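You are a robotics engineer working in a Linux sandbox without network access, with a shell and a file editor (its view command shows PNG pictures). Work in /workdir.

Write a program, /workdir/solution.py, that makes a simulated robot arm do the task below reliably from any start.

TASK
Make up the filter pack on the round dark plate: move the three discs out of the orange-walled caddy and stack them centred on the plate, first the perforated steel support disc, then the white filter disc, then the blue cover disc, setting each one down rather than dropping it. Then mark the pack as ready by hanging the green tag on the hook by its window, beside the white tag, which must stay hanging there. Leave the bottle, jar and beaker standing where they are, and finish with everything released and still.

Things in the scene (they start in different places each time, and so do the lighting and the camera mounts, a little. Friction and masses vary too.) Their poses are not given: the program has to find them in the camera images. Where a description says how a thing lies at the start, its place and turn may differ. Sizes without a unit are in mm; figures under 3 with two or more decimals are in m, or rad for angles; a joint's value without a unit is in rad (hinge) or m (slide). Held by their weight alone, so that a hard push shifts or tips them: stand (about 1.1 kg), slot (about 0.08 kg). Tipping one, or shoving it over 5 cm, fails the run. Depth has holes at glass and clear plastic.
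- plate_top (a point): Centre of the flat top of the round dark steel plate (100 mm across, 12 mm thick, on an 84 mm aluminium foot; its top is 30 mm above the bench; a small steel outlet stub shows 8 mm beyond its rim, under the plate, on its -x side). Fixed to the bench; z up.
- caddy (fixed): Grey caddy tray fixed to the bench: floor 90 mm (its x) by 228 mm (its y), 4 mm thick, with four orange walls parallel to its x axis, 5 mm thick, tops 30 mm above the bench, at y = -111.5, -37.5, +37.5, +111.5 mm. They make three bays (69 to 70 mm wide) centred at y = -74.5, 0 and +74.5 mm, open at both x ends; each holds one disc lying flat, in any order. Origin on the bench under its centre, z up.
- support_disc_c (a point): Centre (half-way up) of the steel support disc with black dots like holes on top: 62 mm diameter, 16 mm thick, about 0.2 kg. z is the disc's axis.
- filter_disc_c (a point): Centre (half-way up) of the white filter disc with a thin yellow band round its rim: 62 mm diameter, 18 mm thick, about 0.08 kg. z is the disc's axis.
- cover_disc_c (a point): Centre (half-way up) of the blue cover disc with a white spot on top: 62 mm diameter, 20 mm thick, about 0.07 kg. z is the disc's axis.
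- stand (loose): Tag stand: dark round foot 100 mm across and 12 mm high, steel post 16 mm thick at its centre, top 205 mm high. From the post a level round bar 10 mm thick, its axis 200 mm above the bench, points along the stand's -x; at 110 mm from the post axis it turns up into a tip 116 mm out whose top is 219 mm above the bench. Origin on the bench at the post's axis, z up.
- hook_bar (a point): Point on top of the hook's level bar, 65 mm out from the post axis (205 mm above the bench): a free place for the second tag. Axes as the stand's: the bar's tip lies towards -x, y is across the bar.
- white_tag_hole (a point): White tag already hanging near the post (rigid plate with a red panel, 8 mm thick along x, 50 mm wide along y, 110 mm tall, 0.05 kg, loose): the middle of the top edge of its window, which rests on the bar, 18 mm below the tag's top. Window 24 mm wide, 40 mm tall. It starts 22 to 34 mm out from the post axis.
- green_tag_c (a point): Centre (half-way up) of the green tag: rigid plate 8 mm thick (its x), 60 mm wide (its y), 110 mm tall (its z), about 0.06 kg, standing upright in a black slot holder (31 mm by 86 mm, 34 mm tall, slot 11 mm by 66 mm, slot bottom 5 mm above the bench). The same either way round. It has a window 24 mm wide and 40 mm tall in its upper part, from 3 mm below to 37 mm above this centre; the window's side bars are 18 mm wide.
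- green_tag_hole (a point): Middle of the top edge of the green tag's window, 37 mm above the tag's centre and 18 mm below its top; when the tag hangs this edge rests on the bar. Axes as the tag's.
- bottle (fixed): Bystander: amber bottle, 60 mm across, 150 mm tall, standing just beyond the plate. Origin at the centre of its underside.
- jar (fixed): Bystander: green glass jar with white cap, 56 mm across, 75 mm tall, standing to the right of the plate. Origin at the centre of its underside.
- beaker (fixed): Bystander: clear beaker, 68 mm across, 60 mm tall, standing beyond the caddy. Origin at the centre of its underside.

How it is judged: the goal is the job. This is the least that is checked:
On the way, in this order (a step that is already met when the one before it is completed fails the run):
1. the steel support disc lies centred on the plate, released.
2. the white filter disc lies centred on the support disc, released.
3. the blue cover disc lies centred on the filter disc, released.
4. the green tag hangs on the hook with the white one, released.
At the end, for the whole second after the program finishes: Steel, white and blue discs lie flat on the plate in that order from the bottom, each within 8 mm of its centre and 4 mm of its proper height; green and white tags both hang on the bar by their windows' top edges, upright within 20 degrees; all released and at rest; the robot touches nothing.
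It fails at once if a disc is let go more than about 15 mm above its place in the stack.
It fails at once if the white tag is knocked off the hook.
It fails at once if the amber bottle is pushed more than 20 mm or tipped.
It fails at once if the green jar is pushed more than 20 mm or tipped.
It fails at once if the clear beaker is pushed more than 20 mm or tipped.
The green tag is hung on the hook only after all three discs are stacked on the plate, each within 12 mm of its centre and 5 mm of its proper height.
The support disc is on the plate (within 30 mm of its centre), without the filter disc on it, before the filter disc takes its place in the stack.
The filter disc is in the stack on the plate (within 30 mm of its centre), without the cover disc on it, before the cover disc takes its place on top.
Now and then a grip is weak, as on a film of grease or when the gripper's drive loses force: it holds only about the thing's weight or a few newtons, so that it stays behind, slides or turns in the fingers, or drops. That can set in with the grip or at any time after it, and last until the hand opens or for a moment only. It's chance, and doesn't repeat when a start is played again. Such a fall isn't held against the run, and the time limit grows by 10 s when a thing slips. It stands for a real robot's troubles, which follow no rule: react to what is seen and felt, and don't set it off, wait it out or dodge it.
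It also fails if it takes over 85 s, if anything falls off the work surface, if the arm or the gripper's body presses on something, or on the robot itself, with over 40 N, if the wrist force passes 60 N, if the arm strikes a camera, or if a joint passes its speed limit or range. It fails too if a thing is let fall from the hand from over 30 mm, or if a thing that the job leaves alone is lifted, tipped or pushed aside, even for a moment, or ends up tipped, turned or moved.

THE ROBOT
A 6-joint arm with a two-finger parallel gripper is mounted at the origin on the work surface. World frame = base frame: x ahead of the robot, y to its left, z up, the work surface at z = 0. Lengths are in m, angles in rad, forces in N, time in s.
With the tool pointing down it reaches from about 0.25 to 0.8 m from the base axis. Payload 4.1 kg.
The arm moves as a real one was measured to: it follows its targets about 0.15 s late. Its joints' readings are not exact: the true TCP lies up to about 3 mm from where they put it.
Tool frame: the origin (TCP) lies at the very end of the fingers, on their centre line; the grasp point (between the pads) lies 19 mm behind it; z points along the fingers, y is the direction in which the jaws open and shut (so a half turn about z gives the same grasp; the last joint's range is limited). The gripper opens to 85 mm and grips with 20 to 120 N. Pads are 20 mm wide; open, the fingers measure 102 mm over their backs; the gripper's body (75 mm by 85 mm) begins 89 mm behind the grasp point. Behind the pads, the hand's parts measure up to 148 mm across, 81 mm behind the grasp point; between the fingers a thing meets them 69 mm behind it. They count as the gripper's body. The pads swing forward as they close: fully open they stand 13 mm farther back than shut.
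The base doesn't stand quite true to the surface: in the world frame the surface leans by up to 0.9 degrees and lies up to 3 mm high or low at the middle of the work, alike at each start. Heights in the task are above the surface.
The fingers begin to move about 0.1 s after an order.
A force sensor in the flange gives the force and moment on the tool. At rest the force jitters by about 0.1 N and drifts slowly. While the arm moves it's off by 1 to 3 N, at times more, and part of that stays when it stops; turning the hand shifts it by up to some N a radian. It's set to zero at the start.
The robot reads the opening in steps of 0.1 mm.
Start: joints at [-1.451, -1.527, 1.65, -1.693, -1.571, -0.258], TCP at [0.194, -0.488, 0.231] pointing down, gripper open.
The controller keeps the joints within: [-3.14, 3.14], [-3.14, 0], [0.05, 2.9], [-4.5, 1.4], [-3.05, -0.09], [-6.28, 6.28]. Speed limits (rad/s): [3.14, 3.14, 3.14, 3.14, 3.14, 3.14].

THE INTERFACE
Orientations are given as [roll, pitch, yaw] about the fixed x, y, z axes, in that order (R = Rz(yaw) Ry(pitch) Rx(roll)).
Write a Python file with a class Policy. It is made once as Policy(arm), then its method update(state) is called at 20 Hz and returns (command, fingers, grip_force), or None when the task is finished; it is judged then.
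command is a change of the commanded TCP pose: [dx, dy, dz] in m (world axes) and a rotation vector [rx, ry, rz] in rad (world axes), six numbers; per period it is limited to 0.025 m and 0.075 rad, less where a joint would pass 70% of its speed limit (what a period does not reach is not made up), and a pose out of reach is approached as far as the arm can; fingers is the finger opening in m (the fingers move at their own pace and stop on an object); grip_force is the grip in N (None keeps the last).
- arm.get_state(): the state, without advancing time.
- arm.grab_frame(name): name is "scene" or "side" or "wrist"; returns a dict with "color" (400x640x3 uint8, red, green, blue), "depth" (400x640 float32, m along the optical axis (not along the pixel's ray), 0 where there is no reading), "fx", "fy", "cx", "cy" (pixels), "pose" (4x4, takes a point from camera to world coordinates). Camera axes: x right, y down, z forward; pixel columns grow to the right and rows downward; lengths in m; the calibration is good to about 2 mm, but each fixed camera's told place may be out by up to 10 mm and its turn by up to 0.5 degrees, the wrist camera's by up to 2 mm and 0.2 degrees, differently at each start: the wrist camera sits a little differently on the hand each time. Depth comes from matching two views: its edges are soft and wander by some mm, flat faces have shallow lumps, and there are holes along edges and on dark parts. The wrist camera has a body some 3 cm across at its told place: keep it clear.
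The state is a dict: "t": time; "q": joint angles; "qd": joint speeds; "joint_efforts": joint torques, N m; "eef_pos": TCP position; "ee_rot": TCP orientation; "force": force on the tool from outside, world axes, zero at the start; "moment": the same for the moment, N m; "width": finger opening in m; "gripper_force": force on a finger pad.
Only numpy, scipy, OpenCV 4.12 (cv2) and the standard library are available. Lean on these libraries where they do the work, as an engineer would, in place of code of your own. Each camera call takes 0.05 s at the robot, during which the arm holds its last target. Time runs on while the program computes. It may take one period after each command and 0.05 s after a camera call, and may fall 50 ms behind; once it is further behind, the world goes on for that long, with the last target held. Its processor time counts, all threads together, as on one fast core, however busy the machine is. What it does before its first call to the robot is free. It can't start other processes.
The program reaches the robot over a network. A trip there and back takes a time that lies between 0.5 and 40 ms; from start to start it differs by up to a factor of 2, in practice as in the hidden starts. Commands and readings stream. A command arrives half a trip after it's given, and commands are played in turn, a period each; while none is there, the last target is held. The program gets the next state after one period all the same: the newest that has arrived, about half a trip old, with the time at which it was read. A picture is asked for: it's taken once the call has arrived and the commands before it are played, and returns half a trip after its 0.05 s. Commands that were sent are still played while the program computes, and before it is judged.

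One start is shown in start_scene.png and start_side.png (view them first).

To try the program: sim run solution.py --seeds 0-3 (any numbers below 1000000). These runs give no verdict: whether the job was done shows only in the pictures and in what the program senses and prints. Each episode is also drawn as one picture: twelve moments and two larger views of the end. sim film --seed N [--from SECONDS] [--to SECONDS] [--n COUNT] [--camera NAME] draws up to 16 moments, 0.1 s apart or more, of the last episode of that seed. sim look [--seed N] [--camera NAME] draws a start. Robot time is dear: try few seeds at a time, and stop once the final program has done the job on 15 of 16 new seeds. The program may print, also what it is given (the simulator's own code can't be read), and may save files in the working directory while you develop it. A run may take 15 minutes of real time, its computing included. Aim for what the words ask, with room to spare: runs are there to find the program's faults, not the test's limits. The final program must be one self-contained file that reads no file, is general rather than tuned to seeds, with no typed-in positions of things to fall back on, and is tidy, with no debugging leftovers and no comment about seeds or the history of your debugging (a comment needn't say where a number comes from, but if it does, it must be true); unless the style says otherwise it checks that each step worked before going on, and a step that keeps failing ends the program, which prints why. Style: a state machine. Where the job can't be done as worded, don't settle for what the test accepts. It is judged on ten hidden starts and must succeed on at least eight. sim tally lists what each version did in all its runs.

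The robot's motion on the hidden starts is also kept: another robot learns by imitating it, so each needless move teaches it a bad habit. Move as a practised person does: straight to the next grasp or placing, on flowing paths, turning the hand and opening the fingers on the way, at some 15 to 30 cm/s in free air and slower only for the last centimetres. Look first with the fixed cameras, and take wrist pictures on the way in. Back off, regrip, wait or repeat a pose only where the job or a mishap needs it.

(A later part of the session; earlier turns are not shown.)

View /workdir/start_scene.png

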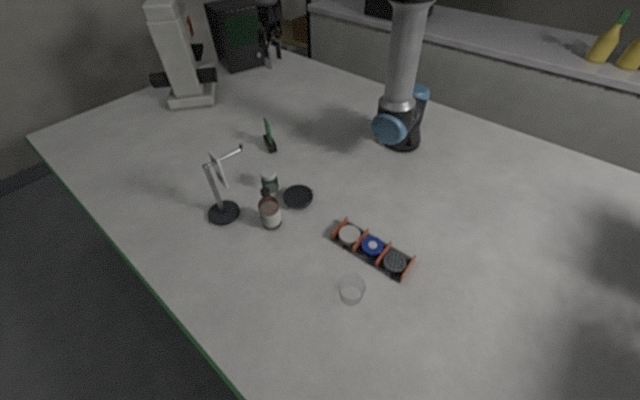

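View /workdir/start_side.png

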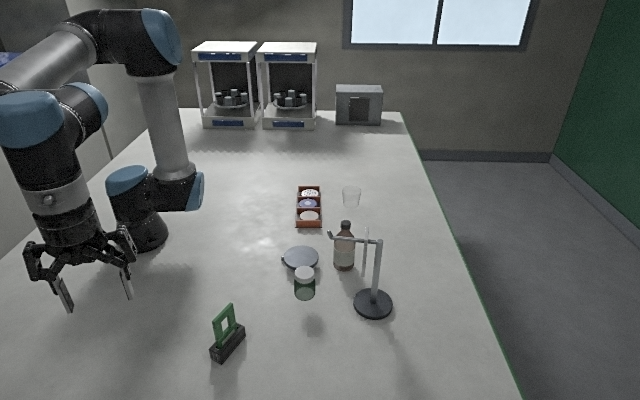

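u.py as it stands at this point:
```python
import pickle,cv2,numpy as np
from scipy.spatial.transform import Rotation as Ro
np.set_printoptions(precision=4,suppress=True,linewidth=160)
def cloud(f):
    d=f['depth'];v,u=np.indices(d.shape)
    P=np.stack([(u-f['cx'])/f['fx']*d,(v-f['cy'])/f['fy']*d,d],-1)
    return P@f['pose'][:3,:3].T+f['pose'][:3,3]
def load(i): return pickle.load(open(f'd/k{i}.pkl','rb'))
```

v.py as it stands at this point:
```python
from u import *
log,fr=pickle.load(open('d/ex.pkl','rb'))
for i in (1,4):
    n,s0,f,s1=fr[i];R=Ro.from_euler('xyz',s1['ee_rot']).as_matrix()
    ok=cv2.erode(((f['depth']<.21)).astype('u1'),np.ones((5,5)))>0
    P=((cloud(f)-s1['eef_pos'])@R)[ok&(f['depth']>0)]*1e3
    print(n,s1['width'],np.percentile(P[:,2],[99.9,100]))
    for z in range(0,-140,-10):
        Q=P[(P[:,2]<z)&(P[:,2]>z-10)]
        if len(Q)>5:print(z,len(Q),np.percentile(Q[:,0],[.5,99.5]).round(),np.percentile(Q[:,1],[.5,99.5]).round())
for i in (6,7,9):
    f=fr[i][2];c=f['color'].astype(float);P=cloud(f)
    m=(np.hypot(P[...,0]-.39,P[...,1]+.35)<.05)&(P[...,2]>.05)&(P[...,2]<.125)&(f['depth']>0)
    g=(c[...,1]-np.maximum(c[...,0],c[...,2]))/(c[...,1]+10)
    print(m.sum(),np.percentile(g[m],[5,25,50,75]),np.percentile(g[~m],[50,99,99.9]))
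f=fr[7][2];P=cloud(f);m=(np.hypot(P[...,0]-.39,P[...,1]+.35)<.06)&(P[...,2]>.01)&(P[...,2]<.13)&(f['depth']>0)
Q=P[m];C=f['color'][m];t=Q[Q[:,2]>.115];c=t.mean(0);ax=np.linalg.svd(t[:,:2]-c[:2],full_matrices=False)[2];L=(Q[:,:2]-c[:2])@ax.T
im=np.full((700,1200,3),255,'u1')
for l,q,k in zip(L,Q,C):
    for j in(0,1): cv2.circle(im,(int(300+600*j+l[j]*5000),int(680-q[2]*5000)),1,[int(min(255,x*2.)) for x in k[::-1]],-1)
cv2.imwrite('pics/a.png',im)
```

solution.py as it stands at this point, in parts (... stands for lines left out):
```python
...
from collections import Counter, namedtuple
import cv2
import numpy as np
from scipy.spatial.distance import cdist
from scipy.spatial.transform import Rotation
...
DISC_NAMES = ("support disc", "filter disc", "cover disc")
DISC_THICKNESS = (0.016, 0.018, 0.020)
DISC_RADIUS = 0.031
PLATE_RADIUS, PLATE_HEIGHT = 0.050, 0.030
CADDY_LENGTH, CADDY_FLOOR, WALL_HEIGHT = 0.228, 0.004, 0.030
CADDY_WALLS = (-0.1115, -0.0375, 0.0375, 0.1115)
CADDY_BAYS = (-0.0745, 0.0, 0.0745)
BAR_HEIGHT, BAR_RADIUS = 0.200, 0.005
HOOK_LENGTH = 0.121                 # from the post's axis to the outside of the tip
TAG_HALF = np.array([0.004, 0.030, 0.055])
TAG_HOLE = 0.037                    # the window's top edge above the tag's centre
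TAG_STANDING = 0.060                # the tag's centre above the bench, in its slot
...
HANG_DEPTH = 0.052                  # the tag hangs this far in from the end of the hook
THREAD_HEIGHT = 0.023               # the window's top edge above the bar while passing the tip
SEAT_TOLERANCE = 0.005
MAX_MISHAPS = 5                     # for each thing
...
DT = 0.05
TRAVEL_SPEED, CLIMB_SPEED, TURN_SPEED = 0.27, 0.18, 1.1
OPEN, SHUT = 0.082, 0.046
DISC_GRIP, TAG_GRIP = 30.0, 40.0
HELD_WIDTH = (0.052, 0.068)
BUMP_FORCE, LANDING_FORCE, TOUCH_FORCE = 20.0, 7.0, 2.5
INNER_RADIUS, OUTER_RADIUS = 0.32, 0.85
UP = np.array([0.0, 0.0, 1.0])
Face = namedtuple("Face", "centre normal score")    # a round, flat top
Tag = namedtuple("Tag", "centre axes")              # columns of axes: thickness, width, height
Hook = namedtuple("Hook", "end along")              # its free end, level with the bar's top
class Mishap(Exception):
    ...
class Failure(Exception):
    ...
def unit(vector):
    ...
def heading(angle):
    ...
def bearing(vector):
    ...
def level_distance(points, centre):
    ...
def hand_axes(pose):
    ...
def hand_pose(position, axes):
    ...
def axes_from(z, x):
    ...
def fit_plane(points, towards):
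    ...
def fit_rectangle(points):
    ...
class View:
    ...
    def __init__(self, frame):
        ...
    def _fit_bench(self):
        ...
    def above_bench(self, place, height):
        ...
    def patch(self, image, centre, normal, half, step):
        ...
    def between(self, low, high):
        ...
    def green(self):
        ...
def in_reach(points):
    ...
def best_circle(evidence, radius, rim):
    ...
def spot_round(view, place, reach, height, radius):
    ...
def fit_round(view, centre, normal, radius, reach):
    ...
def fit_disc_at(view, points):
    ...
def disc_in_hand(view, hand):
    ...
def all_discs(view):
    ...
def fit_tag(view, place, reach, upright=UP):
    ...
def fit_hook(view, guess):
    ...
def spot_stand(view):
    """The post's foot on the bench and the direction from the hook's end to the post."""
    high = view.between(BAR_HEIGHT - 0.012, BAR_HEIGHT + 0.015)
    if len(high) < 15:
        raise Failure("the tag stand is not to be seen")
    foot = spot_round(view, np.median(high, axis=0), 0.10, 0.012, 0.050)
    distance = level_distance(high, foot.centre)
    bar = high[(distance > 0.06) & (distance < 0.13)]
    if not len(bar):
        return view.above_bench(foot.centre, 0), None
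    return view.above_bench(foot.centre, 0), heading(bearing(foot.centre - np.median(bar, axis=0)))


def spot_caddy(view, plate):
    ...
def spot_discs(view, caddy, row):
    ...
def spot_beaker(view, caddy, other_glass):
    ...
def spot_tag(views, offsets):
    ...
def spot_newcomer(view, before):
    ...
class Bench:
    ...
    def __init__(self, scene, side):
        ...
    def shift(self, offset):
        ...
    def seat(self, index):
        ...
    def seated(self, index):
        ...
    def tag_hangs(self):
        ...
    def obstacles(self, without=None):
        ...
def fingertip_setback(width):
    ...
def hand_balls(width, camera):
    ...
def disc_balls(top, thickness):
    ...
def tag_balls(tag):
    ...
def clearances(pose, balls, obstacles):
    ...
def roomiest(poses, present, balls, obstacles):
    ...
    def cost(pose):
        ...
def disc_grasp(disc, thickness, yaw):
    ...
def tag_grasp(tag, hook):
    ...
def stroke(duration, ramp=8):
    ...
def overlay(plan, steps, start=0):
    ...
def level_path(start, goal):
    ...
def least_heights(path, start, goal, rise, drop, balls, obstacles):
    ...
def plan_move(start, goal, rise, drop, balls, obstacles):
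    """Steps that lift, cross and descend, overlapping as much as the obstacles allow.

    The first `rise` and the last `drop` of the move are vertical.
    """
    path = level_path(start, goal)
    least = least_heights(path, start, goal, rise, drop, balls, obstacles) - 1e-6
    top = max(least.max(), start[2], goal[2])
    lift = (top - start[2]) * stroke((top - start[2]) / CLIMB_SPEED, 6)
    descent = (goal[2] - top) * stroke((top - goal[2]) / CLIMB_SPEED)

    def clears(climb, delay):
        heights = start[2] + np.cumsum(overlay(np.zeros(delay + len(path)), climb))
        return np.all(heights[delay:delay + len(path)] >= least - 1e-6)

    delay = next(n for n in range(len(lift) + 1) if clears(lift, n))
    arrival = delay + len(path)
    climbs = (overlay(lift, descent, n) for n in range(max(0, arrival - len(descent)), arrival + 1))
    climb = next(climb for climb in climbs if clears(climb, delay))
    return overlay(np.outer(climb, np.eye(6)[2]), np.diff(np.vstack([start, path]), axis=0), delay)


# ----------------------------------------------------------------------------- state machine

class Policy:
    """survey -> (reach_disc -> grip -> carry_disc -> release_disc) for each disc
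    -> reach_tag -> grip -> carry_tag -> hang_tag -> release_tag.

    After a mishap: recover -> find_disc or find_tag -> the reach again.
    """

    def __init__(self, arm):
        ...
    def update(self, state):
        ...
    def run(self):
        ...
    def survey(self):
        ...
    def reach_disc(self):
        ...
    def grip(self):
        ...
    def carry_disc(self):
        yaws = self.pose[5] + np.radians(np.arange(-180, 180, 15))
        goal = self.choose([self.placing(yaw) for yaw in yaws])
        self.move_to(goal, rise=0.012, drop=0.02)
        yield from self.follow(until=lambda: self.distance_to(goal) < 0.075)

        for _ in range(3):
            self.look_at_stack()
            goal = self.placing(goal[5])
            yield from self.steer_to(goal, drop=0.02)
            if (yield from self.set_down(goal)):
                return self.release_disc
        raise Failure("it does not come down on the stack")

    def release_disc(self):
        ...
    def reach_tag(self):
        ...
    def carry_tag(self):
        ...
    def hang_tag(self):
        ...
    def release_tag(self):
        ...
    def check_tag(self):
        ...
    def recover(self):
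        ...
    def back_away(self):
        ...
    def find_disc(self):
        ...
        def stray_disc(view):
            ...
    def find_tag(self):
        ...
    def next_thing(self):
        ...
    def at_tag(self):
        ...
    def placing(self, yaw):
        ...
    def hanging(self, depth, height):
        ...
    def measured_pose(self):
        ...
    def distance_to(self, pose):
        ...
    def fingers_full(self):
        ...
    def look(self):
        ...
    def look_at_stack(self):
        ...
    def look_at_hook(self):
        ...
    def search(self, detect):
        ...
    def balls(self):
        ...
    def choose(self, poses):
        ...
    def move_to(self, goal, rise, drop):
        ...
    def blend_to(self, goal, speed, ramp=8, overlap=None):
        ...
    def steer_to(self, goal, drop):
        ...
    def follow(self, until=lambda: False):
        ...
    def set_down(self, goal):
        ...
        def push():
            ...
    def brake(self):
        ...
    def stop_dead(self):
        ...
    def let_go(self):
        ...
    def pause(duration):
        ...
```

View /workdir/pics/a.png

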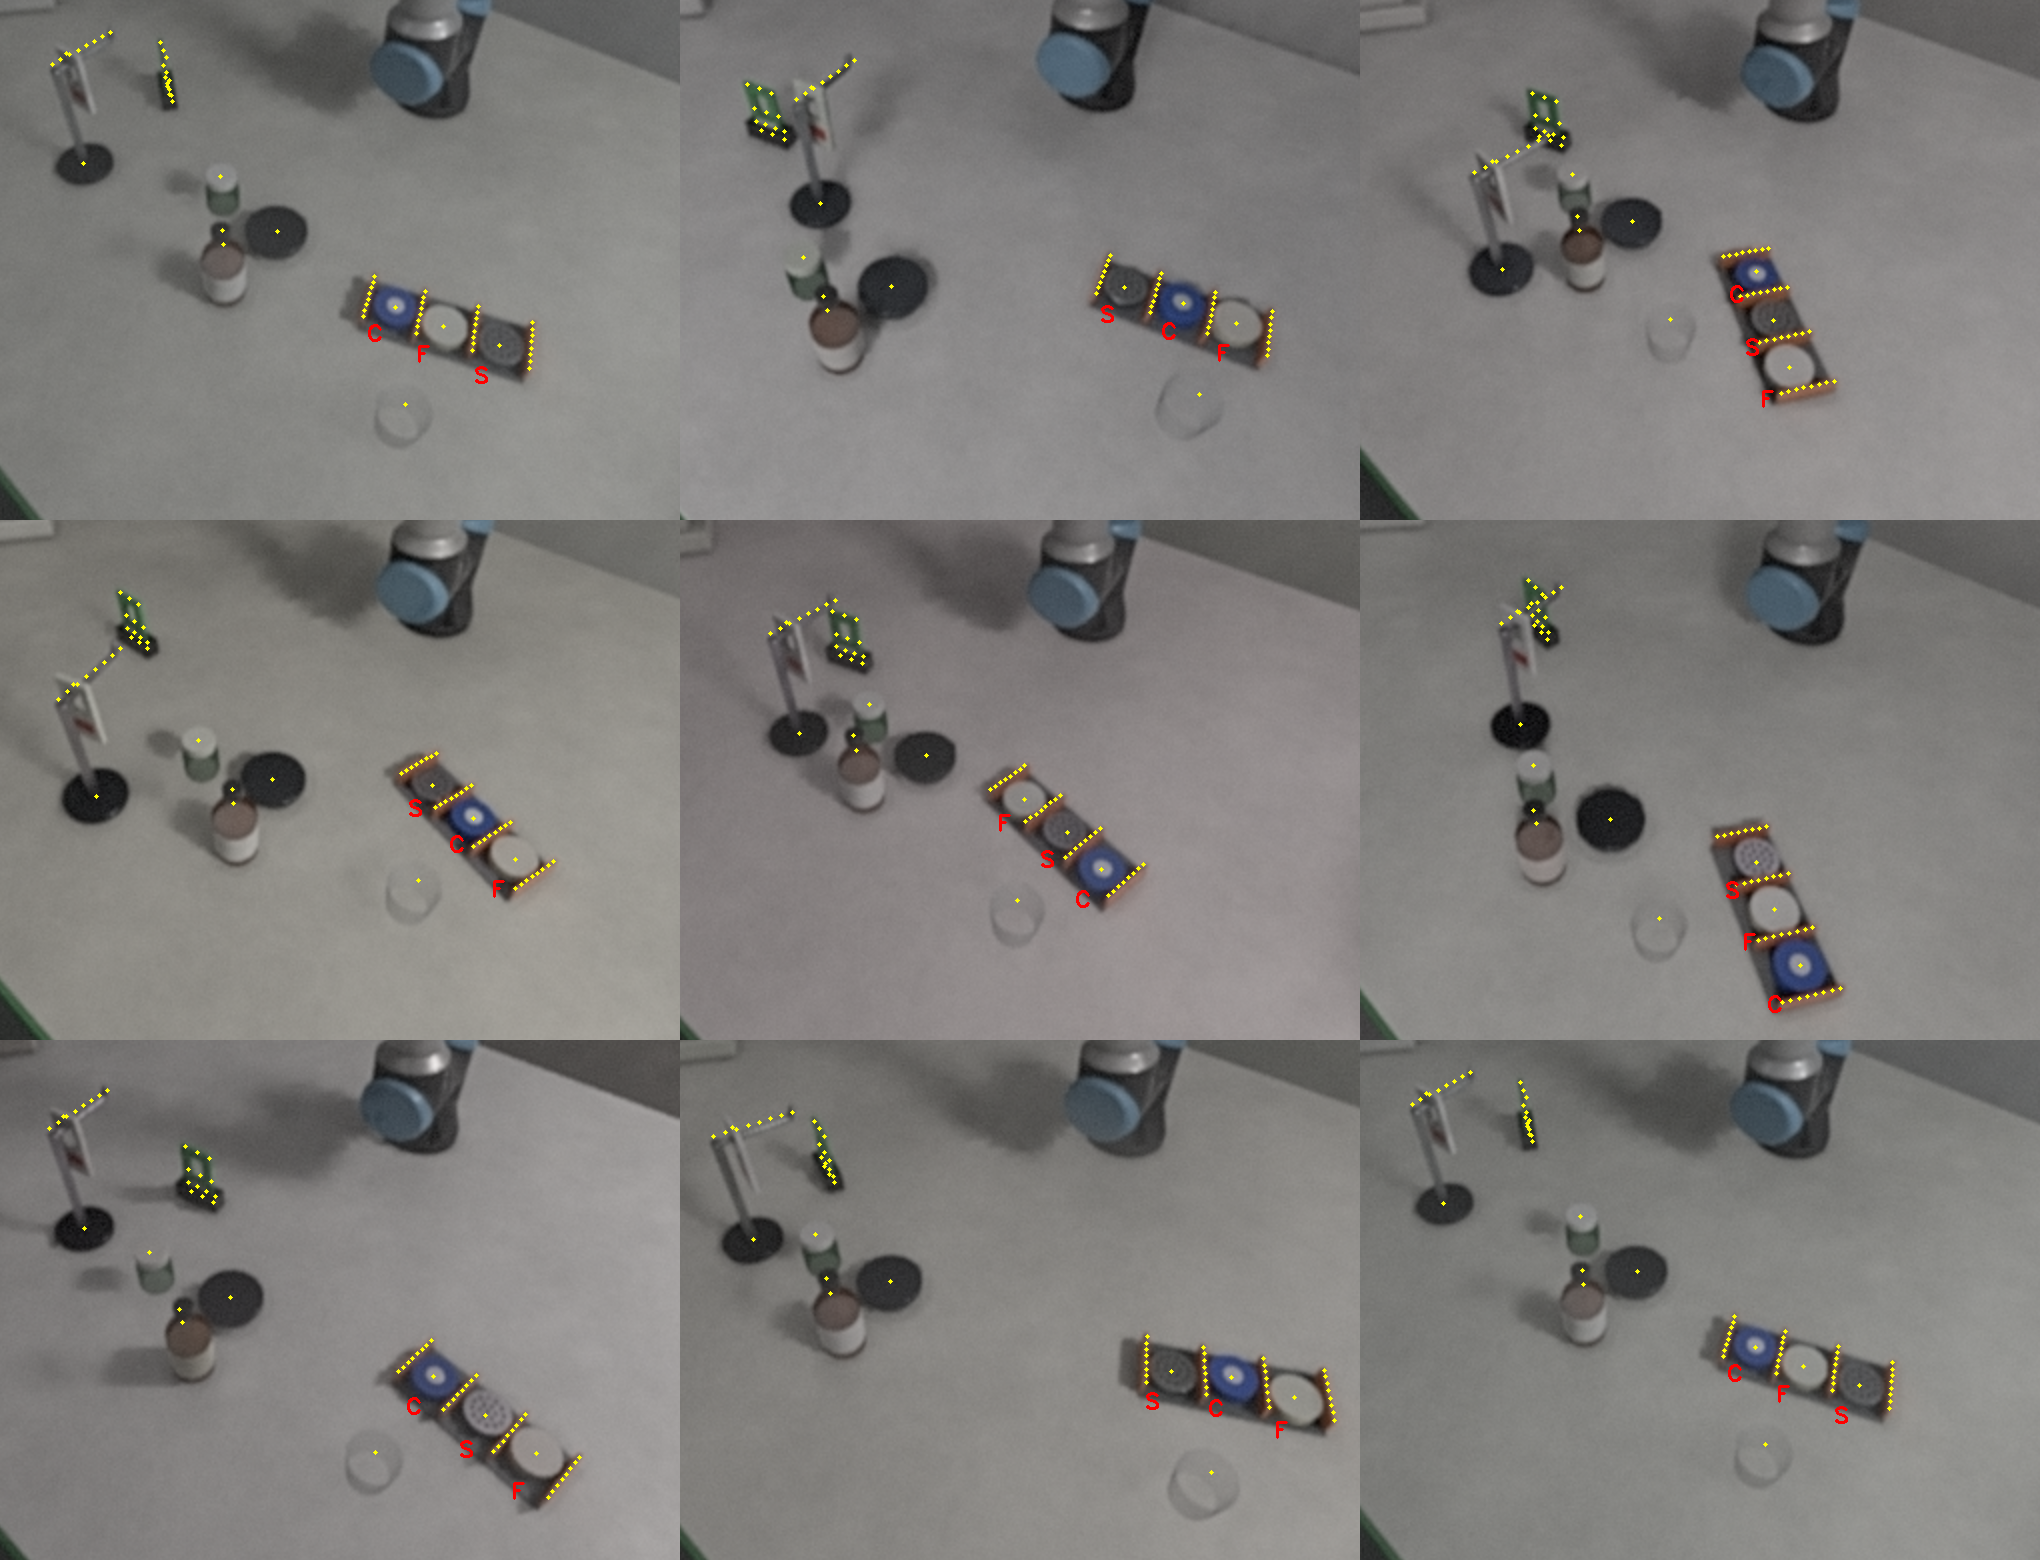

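```bash
cd /workdir; python3 - <<'E'
s=open('solution.py').read()
s=s.replace('''    bar = high[(distance > 0.06) & (distance < 0.13)]
    if not len(bar):
        return view.above_bench(foot.centre, 0), None
    return view.above_bench(foot.centre, 0), heading(bearing(foot.centre - np.median(bar, axis=0)))
''','''    post, bar = high[distance < 0.018], high[(distance > 0.07) & (distance < 0.13)]
    along = None
    if len(post) and len(bar):
        along = heading(bearing(np.median(post, axis=0) - np.median(bar, axis=0)))
    return view.above_bench(foot.centre, 0), along
''')
open('solution.py','w').write(s)
E
cat > wrap.py <<'E'

import pickle, time
np.set_printoptions(precision=1,suppress=True,linewidth=200)
_P=Policy
class Arm:
    def __init__(s,a): s.a=a;s.fr=[]
    def grab_frame(s,n):
        f=s.a.grab_frame(n);s.fr.append((s.p.sensed['t'],s.p.name(),n,f));return f
class Policy(_P):
    def __init__(s,arm):
        super().__init__(Arm(arm));s.arm.p=s;s.log=[];s.cur='';s.seq=[]
        for n in 'survey reach_disc grip carry_disc release_disc reach_tag carry_tag hang_tag release_tag check_tag recover back_away find_disc find_tag'.split():
            def w(n=n,f=getattr(s,n)):
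                s.cur=n;s.seq.append(f"{n}@{s.sensed['t']:.1f}");r=yield from f()
                b=s.bench
                if n in('release_disc',): k=s.thing-1;print(' seat',k,(b.discs[k].centre-b.seat(k))*1e3,round(b.discs[k].score,2),'Fz',round(max(l[1]['force'][2] for l in s.log[-12:]),1),'yaw',round(np.degrees(s.pose[5])))
                if n=='check_tag': print(' hole',(b.tag.centre+TAG_HOLE*b.tag.axes[:,2]-b.hook.end)@axes_from(UP,b.hook.along)*1e3)
                return r
            w.__name__=n;setattr(s,n,w)
    def name(s): return s.cur
    def steer_to(s,goal,drop):
        c=goal-s.pose-s.plan.sum(0);print(' steer',s.cur,len(s.plan),c[:3]*1e3,np.degrees(c[3:]),*((s.held[0]*1e3,round(s.held[2],2)) if s.held else ()))
        return super().steer_to(goal,drop)
    def look_at_hook(s):
        h=s.bench.hook;r=super().look_at_hook();print(' hook',r,(s.bench.hook.end-h.end)*1e3,round(np.degrees(bearing(s.bench.hook.along)-bearing(h.along)),1),'held',s.held.centre*1e3,s.held.axes[:,2]*100,s.held.axes[:,0]*100);return r
    def update(s,st):
        try: r=super().update(st)
        except Exception:
            import traceback;print(traceback.format_exc());r=None
        s.log.append((s.cur,st,s.pose.copy(),s.fingers))
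        if r is None:
            print(' '.join(s.seq))
            s.arm.grab_frame('side');s.arm.grab_frame('scene')
            pickle.dump((s.log,s.arm.fr),open('/workdir/d/last.pkl','wb'))
        elif 'fault' in globals(): r=fault(s,st,r)
        return r
E
cat > go.sh <<'E'
#!/bin/bash
cat solution.py wrap.py $FAULT > dev.py
for i in "$@"; do sim run dev.py --seeds $i | grep -v '^1 run\|printed:'; mv d/last.pkl d/r$i.pkl; done
E
chmod +x go.sh; ./go.sh 0 1
```

```text
seed 0: ran (33.98 s, 0.06 s of it while the program computed)
  peaks (forces smoothed over 0.04 s; joint_speed as a share of its limit): {'wrist_N': 50.05, 'joint_speed': 0.33}
    3.5 s, support disc: it is not where it was expected
     steer reach_disc 7 [ 0.   0.6 -0.2] [-0. -0.  0.]
     steer carry_disc 12 [5.9 1.1 0.3] [0. 0. 0.] [ -0.3   0.4 -18.1] 0.82
     seat 0 [ 0.6  0.6 -0.2] 0.94 Fz 13.0 yaw -69
     steer reach_disc 7 [ 5.1  2.1 -2.6] [0. 0. 0.]
     steer carry_disc 13 [ 1.2 -0.   1. ] [0. 0. 0.] [  0.    0.6 -20.1] 0.83
     seat 1 [ 0.9  0.6 -0.2] 0.94 Fz 12.4 yaw -69
     steer reach_disc 6 [ 3.   1.2 -2. ] [0. 0. 0.]
     steer carry_disc 12 [-0.2  0.3  0.9] [0. 0. 0.] [  0.1   0.5 -22.1] 0.83
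     seat 2 [ 0.9  0.6 -0.1] 0.94 Fz 11.6 yaw -69
     steer reach_tag 12 [ 6.8 -5.3  1.5] [ 0.   0.  -5.1]
     hook True [ 4. -1.  2.] 2.4 held [ 0.3 -0.4  8.8] [  -0.1    1.8 -100. ] [100.    0.5  -0.1]
    23.7 s, green tag: the hand bumped into something
     hook True [ 0.7 -1.  -0.1] -0.3 held [ 0.3 -1.   7.7] [ -0.2   3.5 -99.9] [100.   -0.2  -0.2]
    26.8 s, green tag: the hand bumped into something
     hook True [-0.1 -0.5  0. ] 0.1 held [ 0.3 -0.3  6.6] [  -0.1    1.7 -100. ] [100.   -0.6  -0.1]
    29.6 s, green tag: the hand bumped into something
     hook False [0. 0. 0.] 0.0 held [ 0.3 -0.3  8. ] [  -0.3    1.7 -100. ] [100.    0.1  -0.3]
     hook False [0. 0. 0.] 0.0 held [ 0.3 -0.3  8.7] [  -0.     1.7 -100. ] [100.   -0.6  -0. ]
     hook False [0. 0. 0.] 0.0 held [ 0.3 -0.3  8.1] [   0.     1.7 -100. ] [100.   -0.3   0. ]
    Giving up in hang_tag, at the green tag: the hook and the tag cannot both be made out
    survey@0.0 reach_disc@0.3 recover@3.5 find_disc@4.1 reach_disc@4.1 grip@5.3 carry_disc@5.7 release_disc@8.4 reach_disc@8.6 grip@10.5 carry_disc@10.8 release_disc@13.3 reach_disc@13.5 grip@15.2 carry_disc@15.6 release_disc@17.7 reach_tag@17.9 grip@20.7 carry_tag@21.0 hang_tag@22.2 recover@23.7 back_away@23.7 hang_tag@25.4 recover@26.8 back_away@26.8 hang_tag@28.5 recover@29.6 back_away@29.6 hang_tag@31.0
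seed 0 drawn, picture: /workdir/pics/film_10_0.png
seed 1: ran (32.33 s, 0.05 s of it while the program computed)
  peaks (forces smoothed over 0.04 s; joint_speed as a share of its limit): {'wrist_N': 24.5, 'joint_speed': 0.48}
    3.1 s, support disc: it is not where it was expected
     steer reach_disc 9 [ 0.6 -0.  -0. ] [-0. -0.  0.]
    5.7 s, support disc: the hand bumped into something
     steer carry_disc 9 [-2.2 -1.6 14.1] [-0.  -5.1  0. ] [ -1.6  -1.9 -18. ] 0.81
     seat 0 [-0.   0.6  0. ] 0.94 Fz 5.1 yaw -60
    10.9 s, filter disc: it is not where it was expected
     steer reach_disc 19 [-0.  0.  0.] [0. 0. 0.]
     steer carry_disc 12 [-1.  -0.8  1.1] [0. 0. 0.] [  0.5  -1.5 -20.1] 0.83
     seat 1 [ 0.9  0.6 -0. ] 0.95 Fz 6.9 yaw -77
    18.1 s, cover disc: it is not where it was expected
     steer reach_disc 18 [ 0.   0.6 -0. ] [0. 0. 0.]
     steer carry_disc 12 [-2.3 -0.8  0.9] [0. 0. 0.] [ -0.3  -2.4 -22.1] 0.83
     seat 2 [ 0.  -0.  -0.1] 0.93 Fz 6.2 yaw -77
     steer reach_tag 12 [-5.3 -1.3 15.2] [0.  0.  0.2]
     hook True [ -5.6 -10.1  13.6] 7.2 held [ 0.6 -1.6 16.6] [   0.3    0.  -100. ] [100.    0.7   0.3]
     hole [51.6  2.2  2.8]
    The pack is stacked and the green tag hangs on the hook.
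    survey@0.0 reach_disc@0.3 recover@3.1 find_disc@3.6 reach_disc@3.6 grip@4.7 carry_disc@5.1 recover@5.7 back_away@5.7 carry_disc@6.3 release_disc@8.7 reach_disc@8.9 recover@10.9 find_disc@11.5 reach_disc@11.5 grip@12.6 carry_disc@12.9 release_disc@15.9 reach_disc@16.1 recover@18.1 find_disc@18.6 reach_disc@18.6 grip@19.6 carry_disc@20.0 release_disc@22.7 reach_tag@22.9 grip@26.1 carry_tag@26.5 hang_tag@27.8 release_tag@29.6 check_tag@30.5
seed 1 drawn, picture: /workdir/pics/film_11_1.png
```

```bash
cd /workdir; cat > w.py <<'E'
from u import *
import sys
ims=[]
for a in sys.argv[1:]:
    i,t0,t1=a.split(':');log,fr=pickle.load(open(f'd/r{i}.pkl','rb'))
    for t,s,n,f in fr:
        if float(t0)<=t<=float(t1):
            im=f['color'][...,::-1].copy();cv2.putText(im,f'{i} {t:.1f} {s}',(5,20),0,.7,(0,255,255),2);ims.append(im)
ims=ims[:12]
while len(ims)%3: ims.append(ims[0]*0)
cv2.imwrite('pics/a.png',np.vstack([np.hstack(ims[j:j+3]) for j in range(0,len(ims),3)]))
E
cat > tr.py <<'E'
from u import *
import sys
np.set_printoptions(precision=1)
for a in sys.argv[1:]:
    i,t0,t1=a.split(':');log,fr=pickle.load(open(f'd/r{i}.pkl','rb'))
    for s,st,p,w in log:
        if float(t0)<=st['t']<=float(t1): print(f"{st['t']:.2f}",s,st['eef_pos']*1e3,(p[:3]-st['eef_pos'])*1e3,'F',st['force'],w,round(st['width']*1e3,1),round(st['gripper_force'],1))
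E
python3 w.py 0:3:4 0:20:26 0:28:31.2 1:2:3.2 1:10.5:11 1:17.5:18.2 1:27:30.6; python3 tr.py 0:23:24 1:4.6:6.4
```

View /workdir/pics/a.png

```text
23.00 hang_tag [ 461.8 -356.8  207.8] [29.3  2.5 -0.1] F [-8.6 -3.6 -0.4] 0.046 57.9 42.7
23.05 hang_tag [ 468.2 -356.3  207.8] [29.2  2.5 -0.2] F [-8.7 -3.7  0.4] 0.046 57.9 42.7
23.10 hang_tag [ 474.6 -355.8  207.8] [28.4  2.5 -0.6] F [-8.3 -2.6 -0.4] 0.046 57.9 42.7
23.15 hang_tag [ 481.  -355.2  207.8] [26.6  2.3 -1.7] F [-7.9 -2.8 -0.6] 0.046 57.9 42.7
23.20 hang_tag [ 487.4 -354.7  207.8] [23.5  2.1 -3.5] F [-8.7 -3.  -0.1] 0.046 57.9 42.7
23.25 hang_tag [ 493.6 -354.2  207.6] [19.2  1.7 -6. ] F [-7.6 -3.5 -0.2] 0.046 57.9 42.7
23.30 hang_tag [ 499.2 -353.7  207.1] [14.3  1.3 -8.9] F [-7.1 -3.2  0.4] 0.046 57.9 42.7
23.35 hang_tag [ 504.  -353.4  206.1] [  9.7   0.9 -11.5] F [-7.  -3.  -0.1] 0.046 57.9 42.7
23.40 hang_tag [ 507.7 -353.   204.4] [  6.    0.6 -13.1] F [-7.  -3.3  0.2] 0.046 57.9 42.7
23.45 hang_tag [ 510.2 -352.8  202.2] [  3.4   0.3 -13.6] F [-7.6 -3.2  0.2] 0.046 57.9 42.7
23.50 hang_tag [ 511.8 -352.6  199.3] [  1.9   0.2 -12.6] F [-7.3 -2.8 -0.4] 0.046 57.9 42.7
23.55 hang_tag [ 512.7 -352.5  196.1] [  1.    0.1 -10.5] F [-6.8 -3.2 -0.1] 0.046 57.9 42.7
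23.60 hang_tag [ 513.1 -352.4  193.1] [ 0.5  0.  -7.9] F [-9.2 -1.7 11.8] 0.046 57.9 44.0
23.65 hang_tag [ 513.6 -353.   192.1] [0. 0. 0.] F [-17.1   1.2  37.2] 0.046 57.9 45.9
23.70 back_away [ 514.  -353.5  191.7] [-0.4  0.5  0.5] F [-20.    2.6  49.7] 0.046 57.9 47.0
23.75 back_away [ 514.3 -353.8  191.7] [-0.6  0.8  1. ] F [-19.8   2.8  49. ] 0.046 57.9 47.2
23.80 back_away [ 514.2 -353.7  192.2] [-0.5  0.8  1.6] F [-12.6  -1.9  26.5] 0.046 57.9 45.1
23.85 back_away [ 514.1 -353.7  192.6] [-0.4  0.7  3.1] F [-9.4 -4.  15.5] 0.046 57.9 44.1
23.90 back_away [ 514.  -353.6  193. ] [-0.3  0.6  5.5] F [-7.7 -5.1  8.5] 0.046 57.9 43.5
23.95 back_away [ 513.9 -353.4  193.3] [-0.2  0.4  8.1] F [-6.6 -4.1  2. ] 0.046 57.9 43.0
24.00 back_away [ 513.6 -353.   193.9] [ 0.   0.1 10.3] F [-7.7 -3.5 -1.4] 0.046 57.9 42.7
4.63 reach_disc [404.1 264.9  20.7] [  0.    0.  -17.1] F [ 0.8 -0.  -0.1] 0.082 82.0 0.0
4.68 reach_disc [404.  264.9  14.9] [  0.1   0.  -11.5] F [-0.1 -0.4 -0.6] 0.082 82.0 0.0
4.73 grip [404.  264.8  10.4] [ 0.1  0.1 -7. ] F [-0.1 -0.2  0. ] 0.046 82.0 0.0
4.78 grip [404.  264.8   7.3] [ 0.2  0.1 -3.9] F [-0.3 -0.2 -0.4] 0.046 82.0 0.0
4.83 grip [404.  264.8   5.6] [ 0.1  0.1 -2.2] F [-0.3 -0.1  0.4] 0.046 82.0 0.0
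4.88 grip [404.  264.9   4.5] [ 0.1  0.  -1.1] F [-0.3 -0.4 -0. ] 0.046 79.5 0.0
4.93 grip [404.  264.9   3.9] [ 0.1  0.  -0.5] F [-0.6 -0.3  0.2] 0.046 72.3 0.0
4.98 grip [404.1 264.9   3.7] [ 0.1  0.  -0.3] F [-5.7 -2.2  6.3] 0.046 64.8 2.7
5.03 grip [404.5 265.    4. ] [-0.3 -0.1 -0.6] F [-4.9 -1.4 17.5] 0.046 59.7 28.8
5.08 carry_disc [404.5 265.    4.1] [-0.4 -0.1 -0.2] F [-4.7 -1.5 15.2] 0.046 59.7 29.1
5.13 carry_disc [404.5 265.    4.1] [-0.4 -0.1  1.9] F [-4.5 -1.7 15.4] 0.046 59.7 29.1
5.18 carry_disc [404.5 265.    4.1] [-0.4 -0.1  6.3] F [-4.3 -1.5 14.2] 0.046 59.6 29.2
5.23 carry_disc [404.4 265.    4.2] [-0.3 -0.1 13. ] F [-1.1  0.1  5. ] 0.046 59.5 31.2
5.28 carry_disc [404.1 264.9   4.8] [ 0.3 -0.2 20.4] F [-0.7 -0.3 -3.3] 0.046 59.3 32.9
5.33 carry_disc [403.8 264.8   6.9] [ 1.5 -1.3 25.3] F [-0.9 -0.2 -3.7] 0.046 59.3 32.9
5.38 carry_disc [403.8 264.7  10.8] [ 4.  -4.2 25.8] F [-0.8 -0.5 -4. ] 0.046 59.3 32.9
5.43 carry_disc [404.  264.6  16.4] [ 8.  -9.1 22.2] F [-0.5 -0.3 -3.8] 0.046 59.3 32.9
5.48 carry_disc [404.6 264.1  22.6] [ 13.4 -15.9  16.4] F [-0.9  0.8 -2.4] 0.046 59.3 32.9
5.53 carry_disc [405.9 262.9  28.4] [ 19.5 -23.6  10.7] F [-3.7  9.1 -3.7] 0.046 59.2 33.2
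5.58 carry_disc [407.7 261.2  32.6] [  8.9 -10.9   3.3] F [-12.   20.3  -2.1] 0.046 59.2 33.6
5.63 carry_disc [411.4 256.7  35.4] [-3.8  4.4 -2.9] F [ 0.2  0.7 -1. ] 0.046 59.2 33.6
5.68 back_away [416.7 250.4  37.1] [-9.  10.8 -4.4] F [ 2.2 -2.9 -1.6] 0.046 59.2 33.6
5.73 back_away [417.5 249.5  36.8] [-9.8 11.6 -3.7] F [ 1.7 -2.6 -1.2] 0.046 59.2 33.6
5.78 back_away [414.5 252.9  35.3] [-6.8  8.3 -1. ] F [-0.1 -0.1 -2.9] 0.046 59.2 33.6
5.83 back_away [411.5 256.4  34.1] [-3.8  4.8  2.2] F [-0.6  0.4 -2.4] 0.046 59.2 33.6
5.88 back_away [409.5 258.6  33.5] [-1.9  2.6  5.6] F [-0.8  0.4 -2.8] 0.046 59.2 33.6
5.93 back_away [408.5 259.8  33.7] [-0.8  1.4  8.9] F [-0.4  0.  -2.8] 0.046 59.2 33.6
5.98 back_away [407.9 260.4  34.6] [-0.3  0.7 11.4] F [-1.2 -0.6 -2.9] 0.046 59.2 33.6
6.03 back_away [407.7 260.8  36.3] [ 0.   0.4 12.5] F [-0.3 -0.8 -2.3] 0.046 59.2 33.6
6.08 back_away [407.6 260.9  38.7] [ 0.1  0.2 12.1] F [ 0.3 -0.5 -2.5] 0.046 59.2 33.6
6.13 back_away [407.5 261.   41.6] [ 0.1  0.1 10.4] F [-0.   0.2 -2.9] 0.046 59.2 33.6
6.18 back_away [407.6 261.1  44.5] [0.1 0.1 7.9] F [-0.4 -0.2 -2.4] 0.046 59.2 33.6
6.23 back_away [407.6 261.1  47.1] [0.1 0.  5.4] F [-0.4  0.4 -2.4] 0.046 59.2 33.6
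6.28 carry_disc [407.6 261.1  49.2] [0.  0.  3.7] F [-0.5 -0.  -2.7] 0.046 59.2 33.6
6.33 carry_disc [407.6 261.2  50.6] [ 0.  -0.   3.7] F [-0.7  0.3 -2.6] 0.046 59.2 33.6
6.38 carry_disc [407.6 261.2  51.5] [0.1 0.  5.5] F [-0.7 -0.1 -2.7] 0.046 59.2 33.6
```

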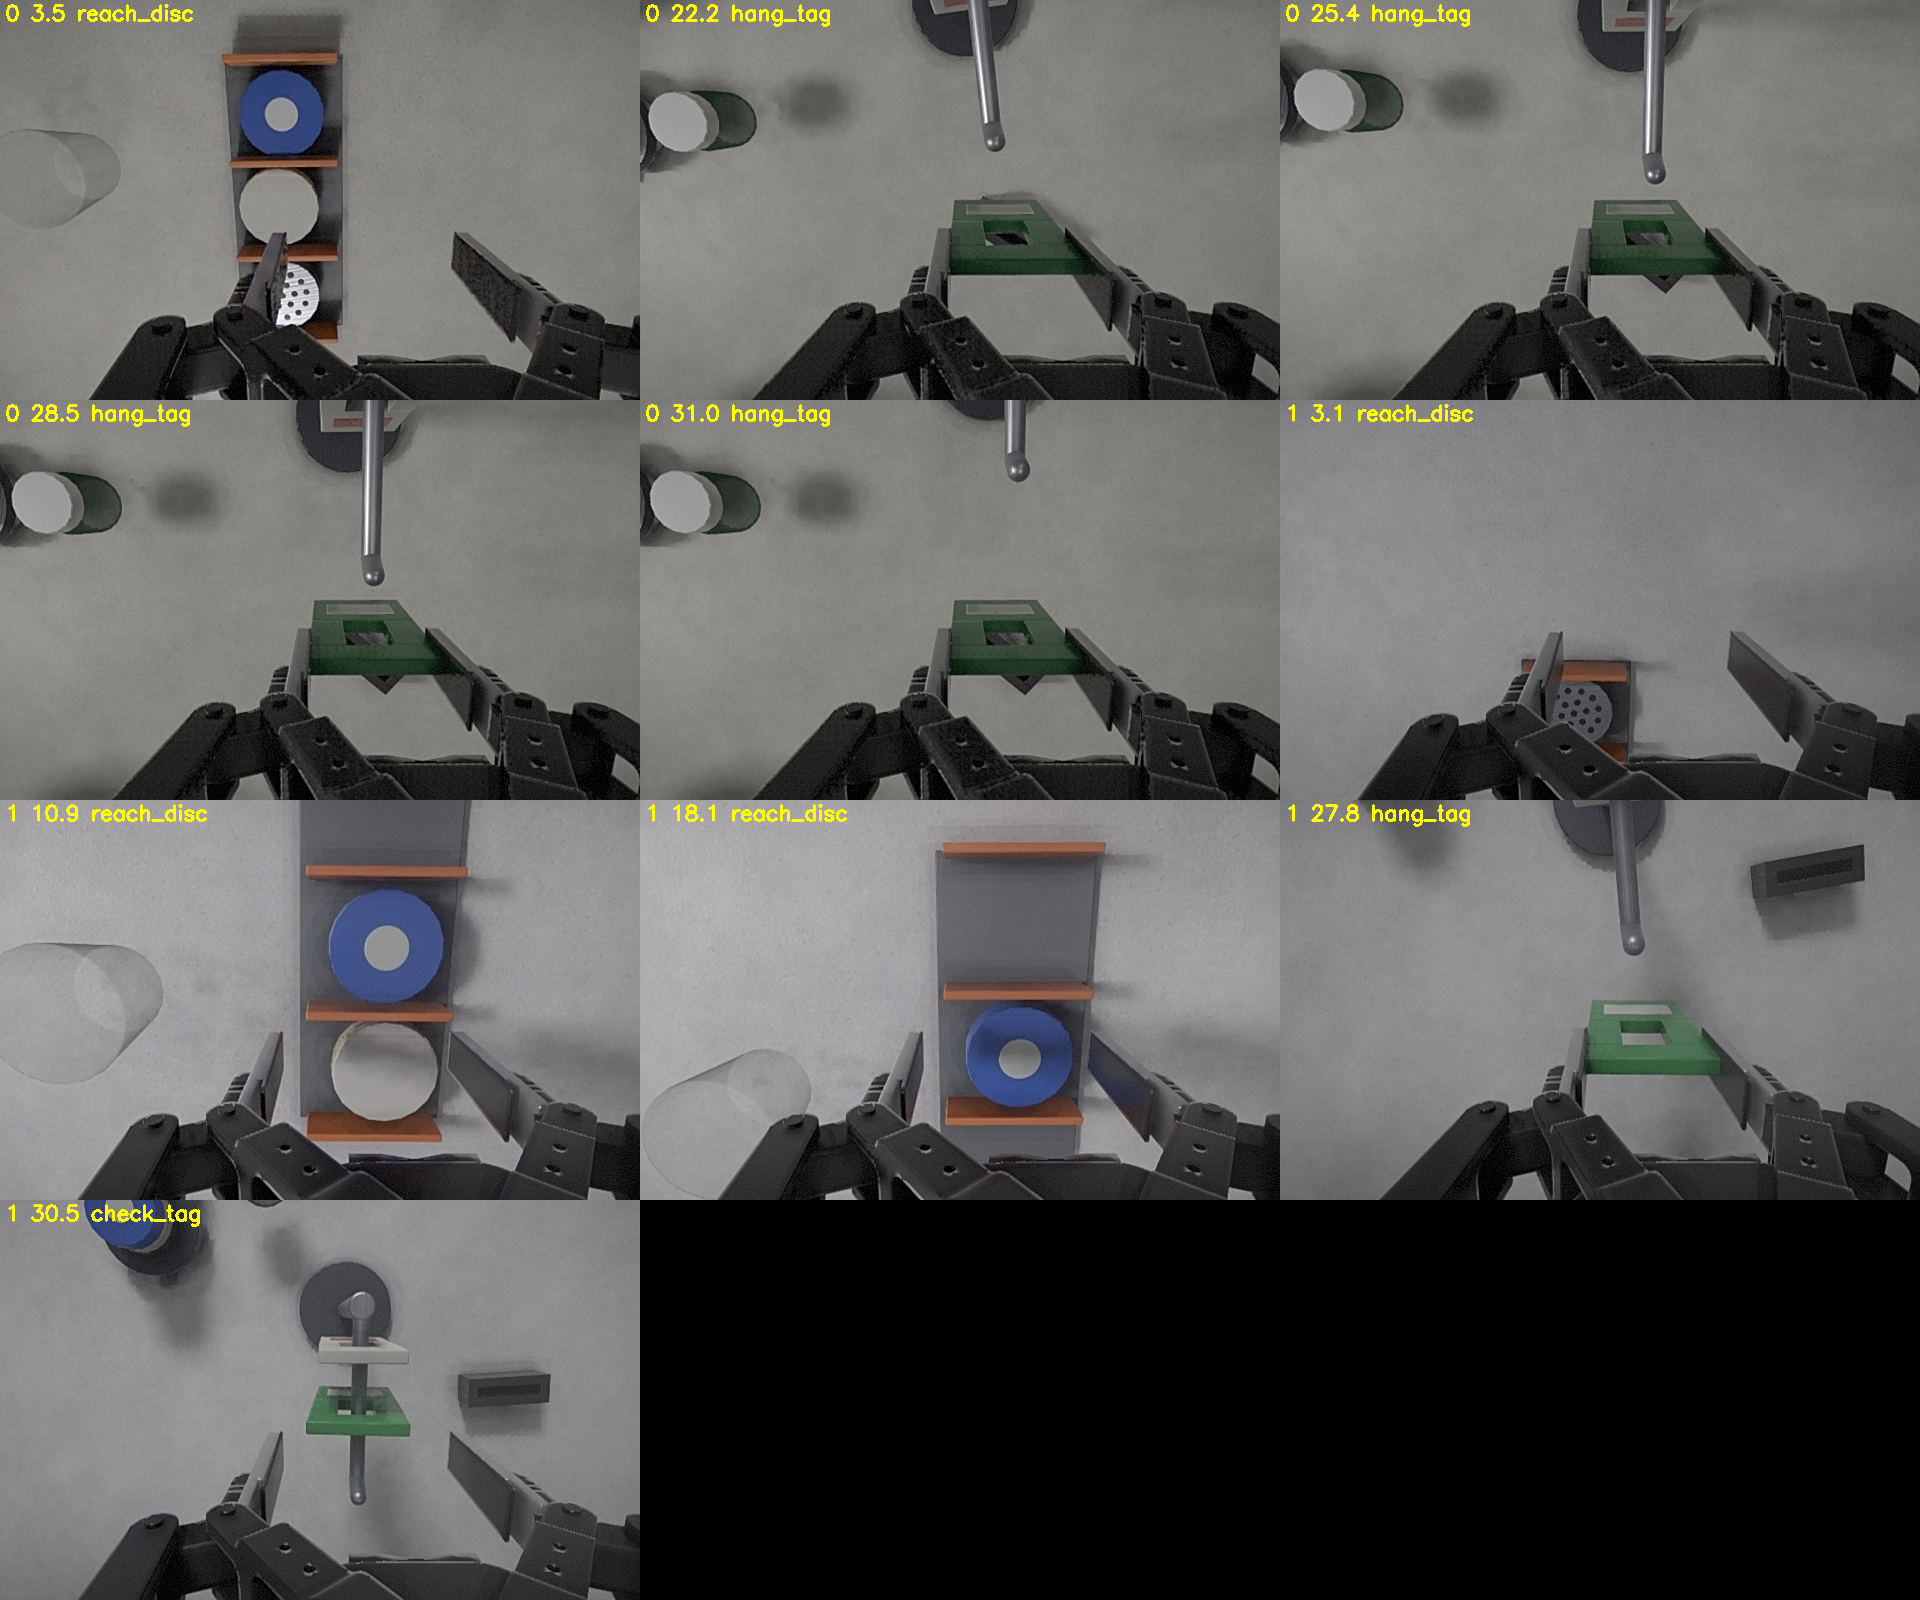

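```bash
cd /workdir; cat > v.py <<'E'
from u import *
import solution as S
rows=[]
for i,ts in((0,(19,22.3)),(1,(24,30.55))):
  log,fr=pickle.load(open(f'd/r{i}.pkl','rb'))
  for t,s,n,f in fr:
    if ts[0]<t<ts[1]:
        V=S.View(f);d=f['depth'];im=cv2.applyColorMap((np.clip((d-.14)/.2,0,1)*255).astype('u1'),cv2.COLORMAP_TURBO);im[d==0]=0
        g=cv2.cvtColor(V.green().astype('u1')*255,8)
        rows.append(np.vstack([x[130:310,280:470] for x in(f['color'][...,::-1],im,g)]))
cv2.imwrite('pics/a.png',cv2.resize(np.hstack(rows),None,fx=2,fy=2,interpolation=0))
E
python3 v.py
```

View /workdir/pics/a.png

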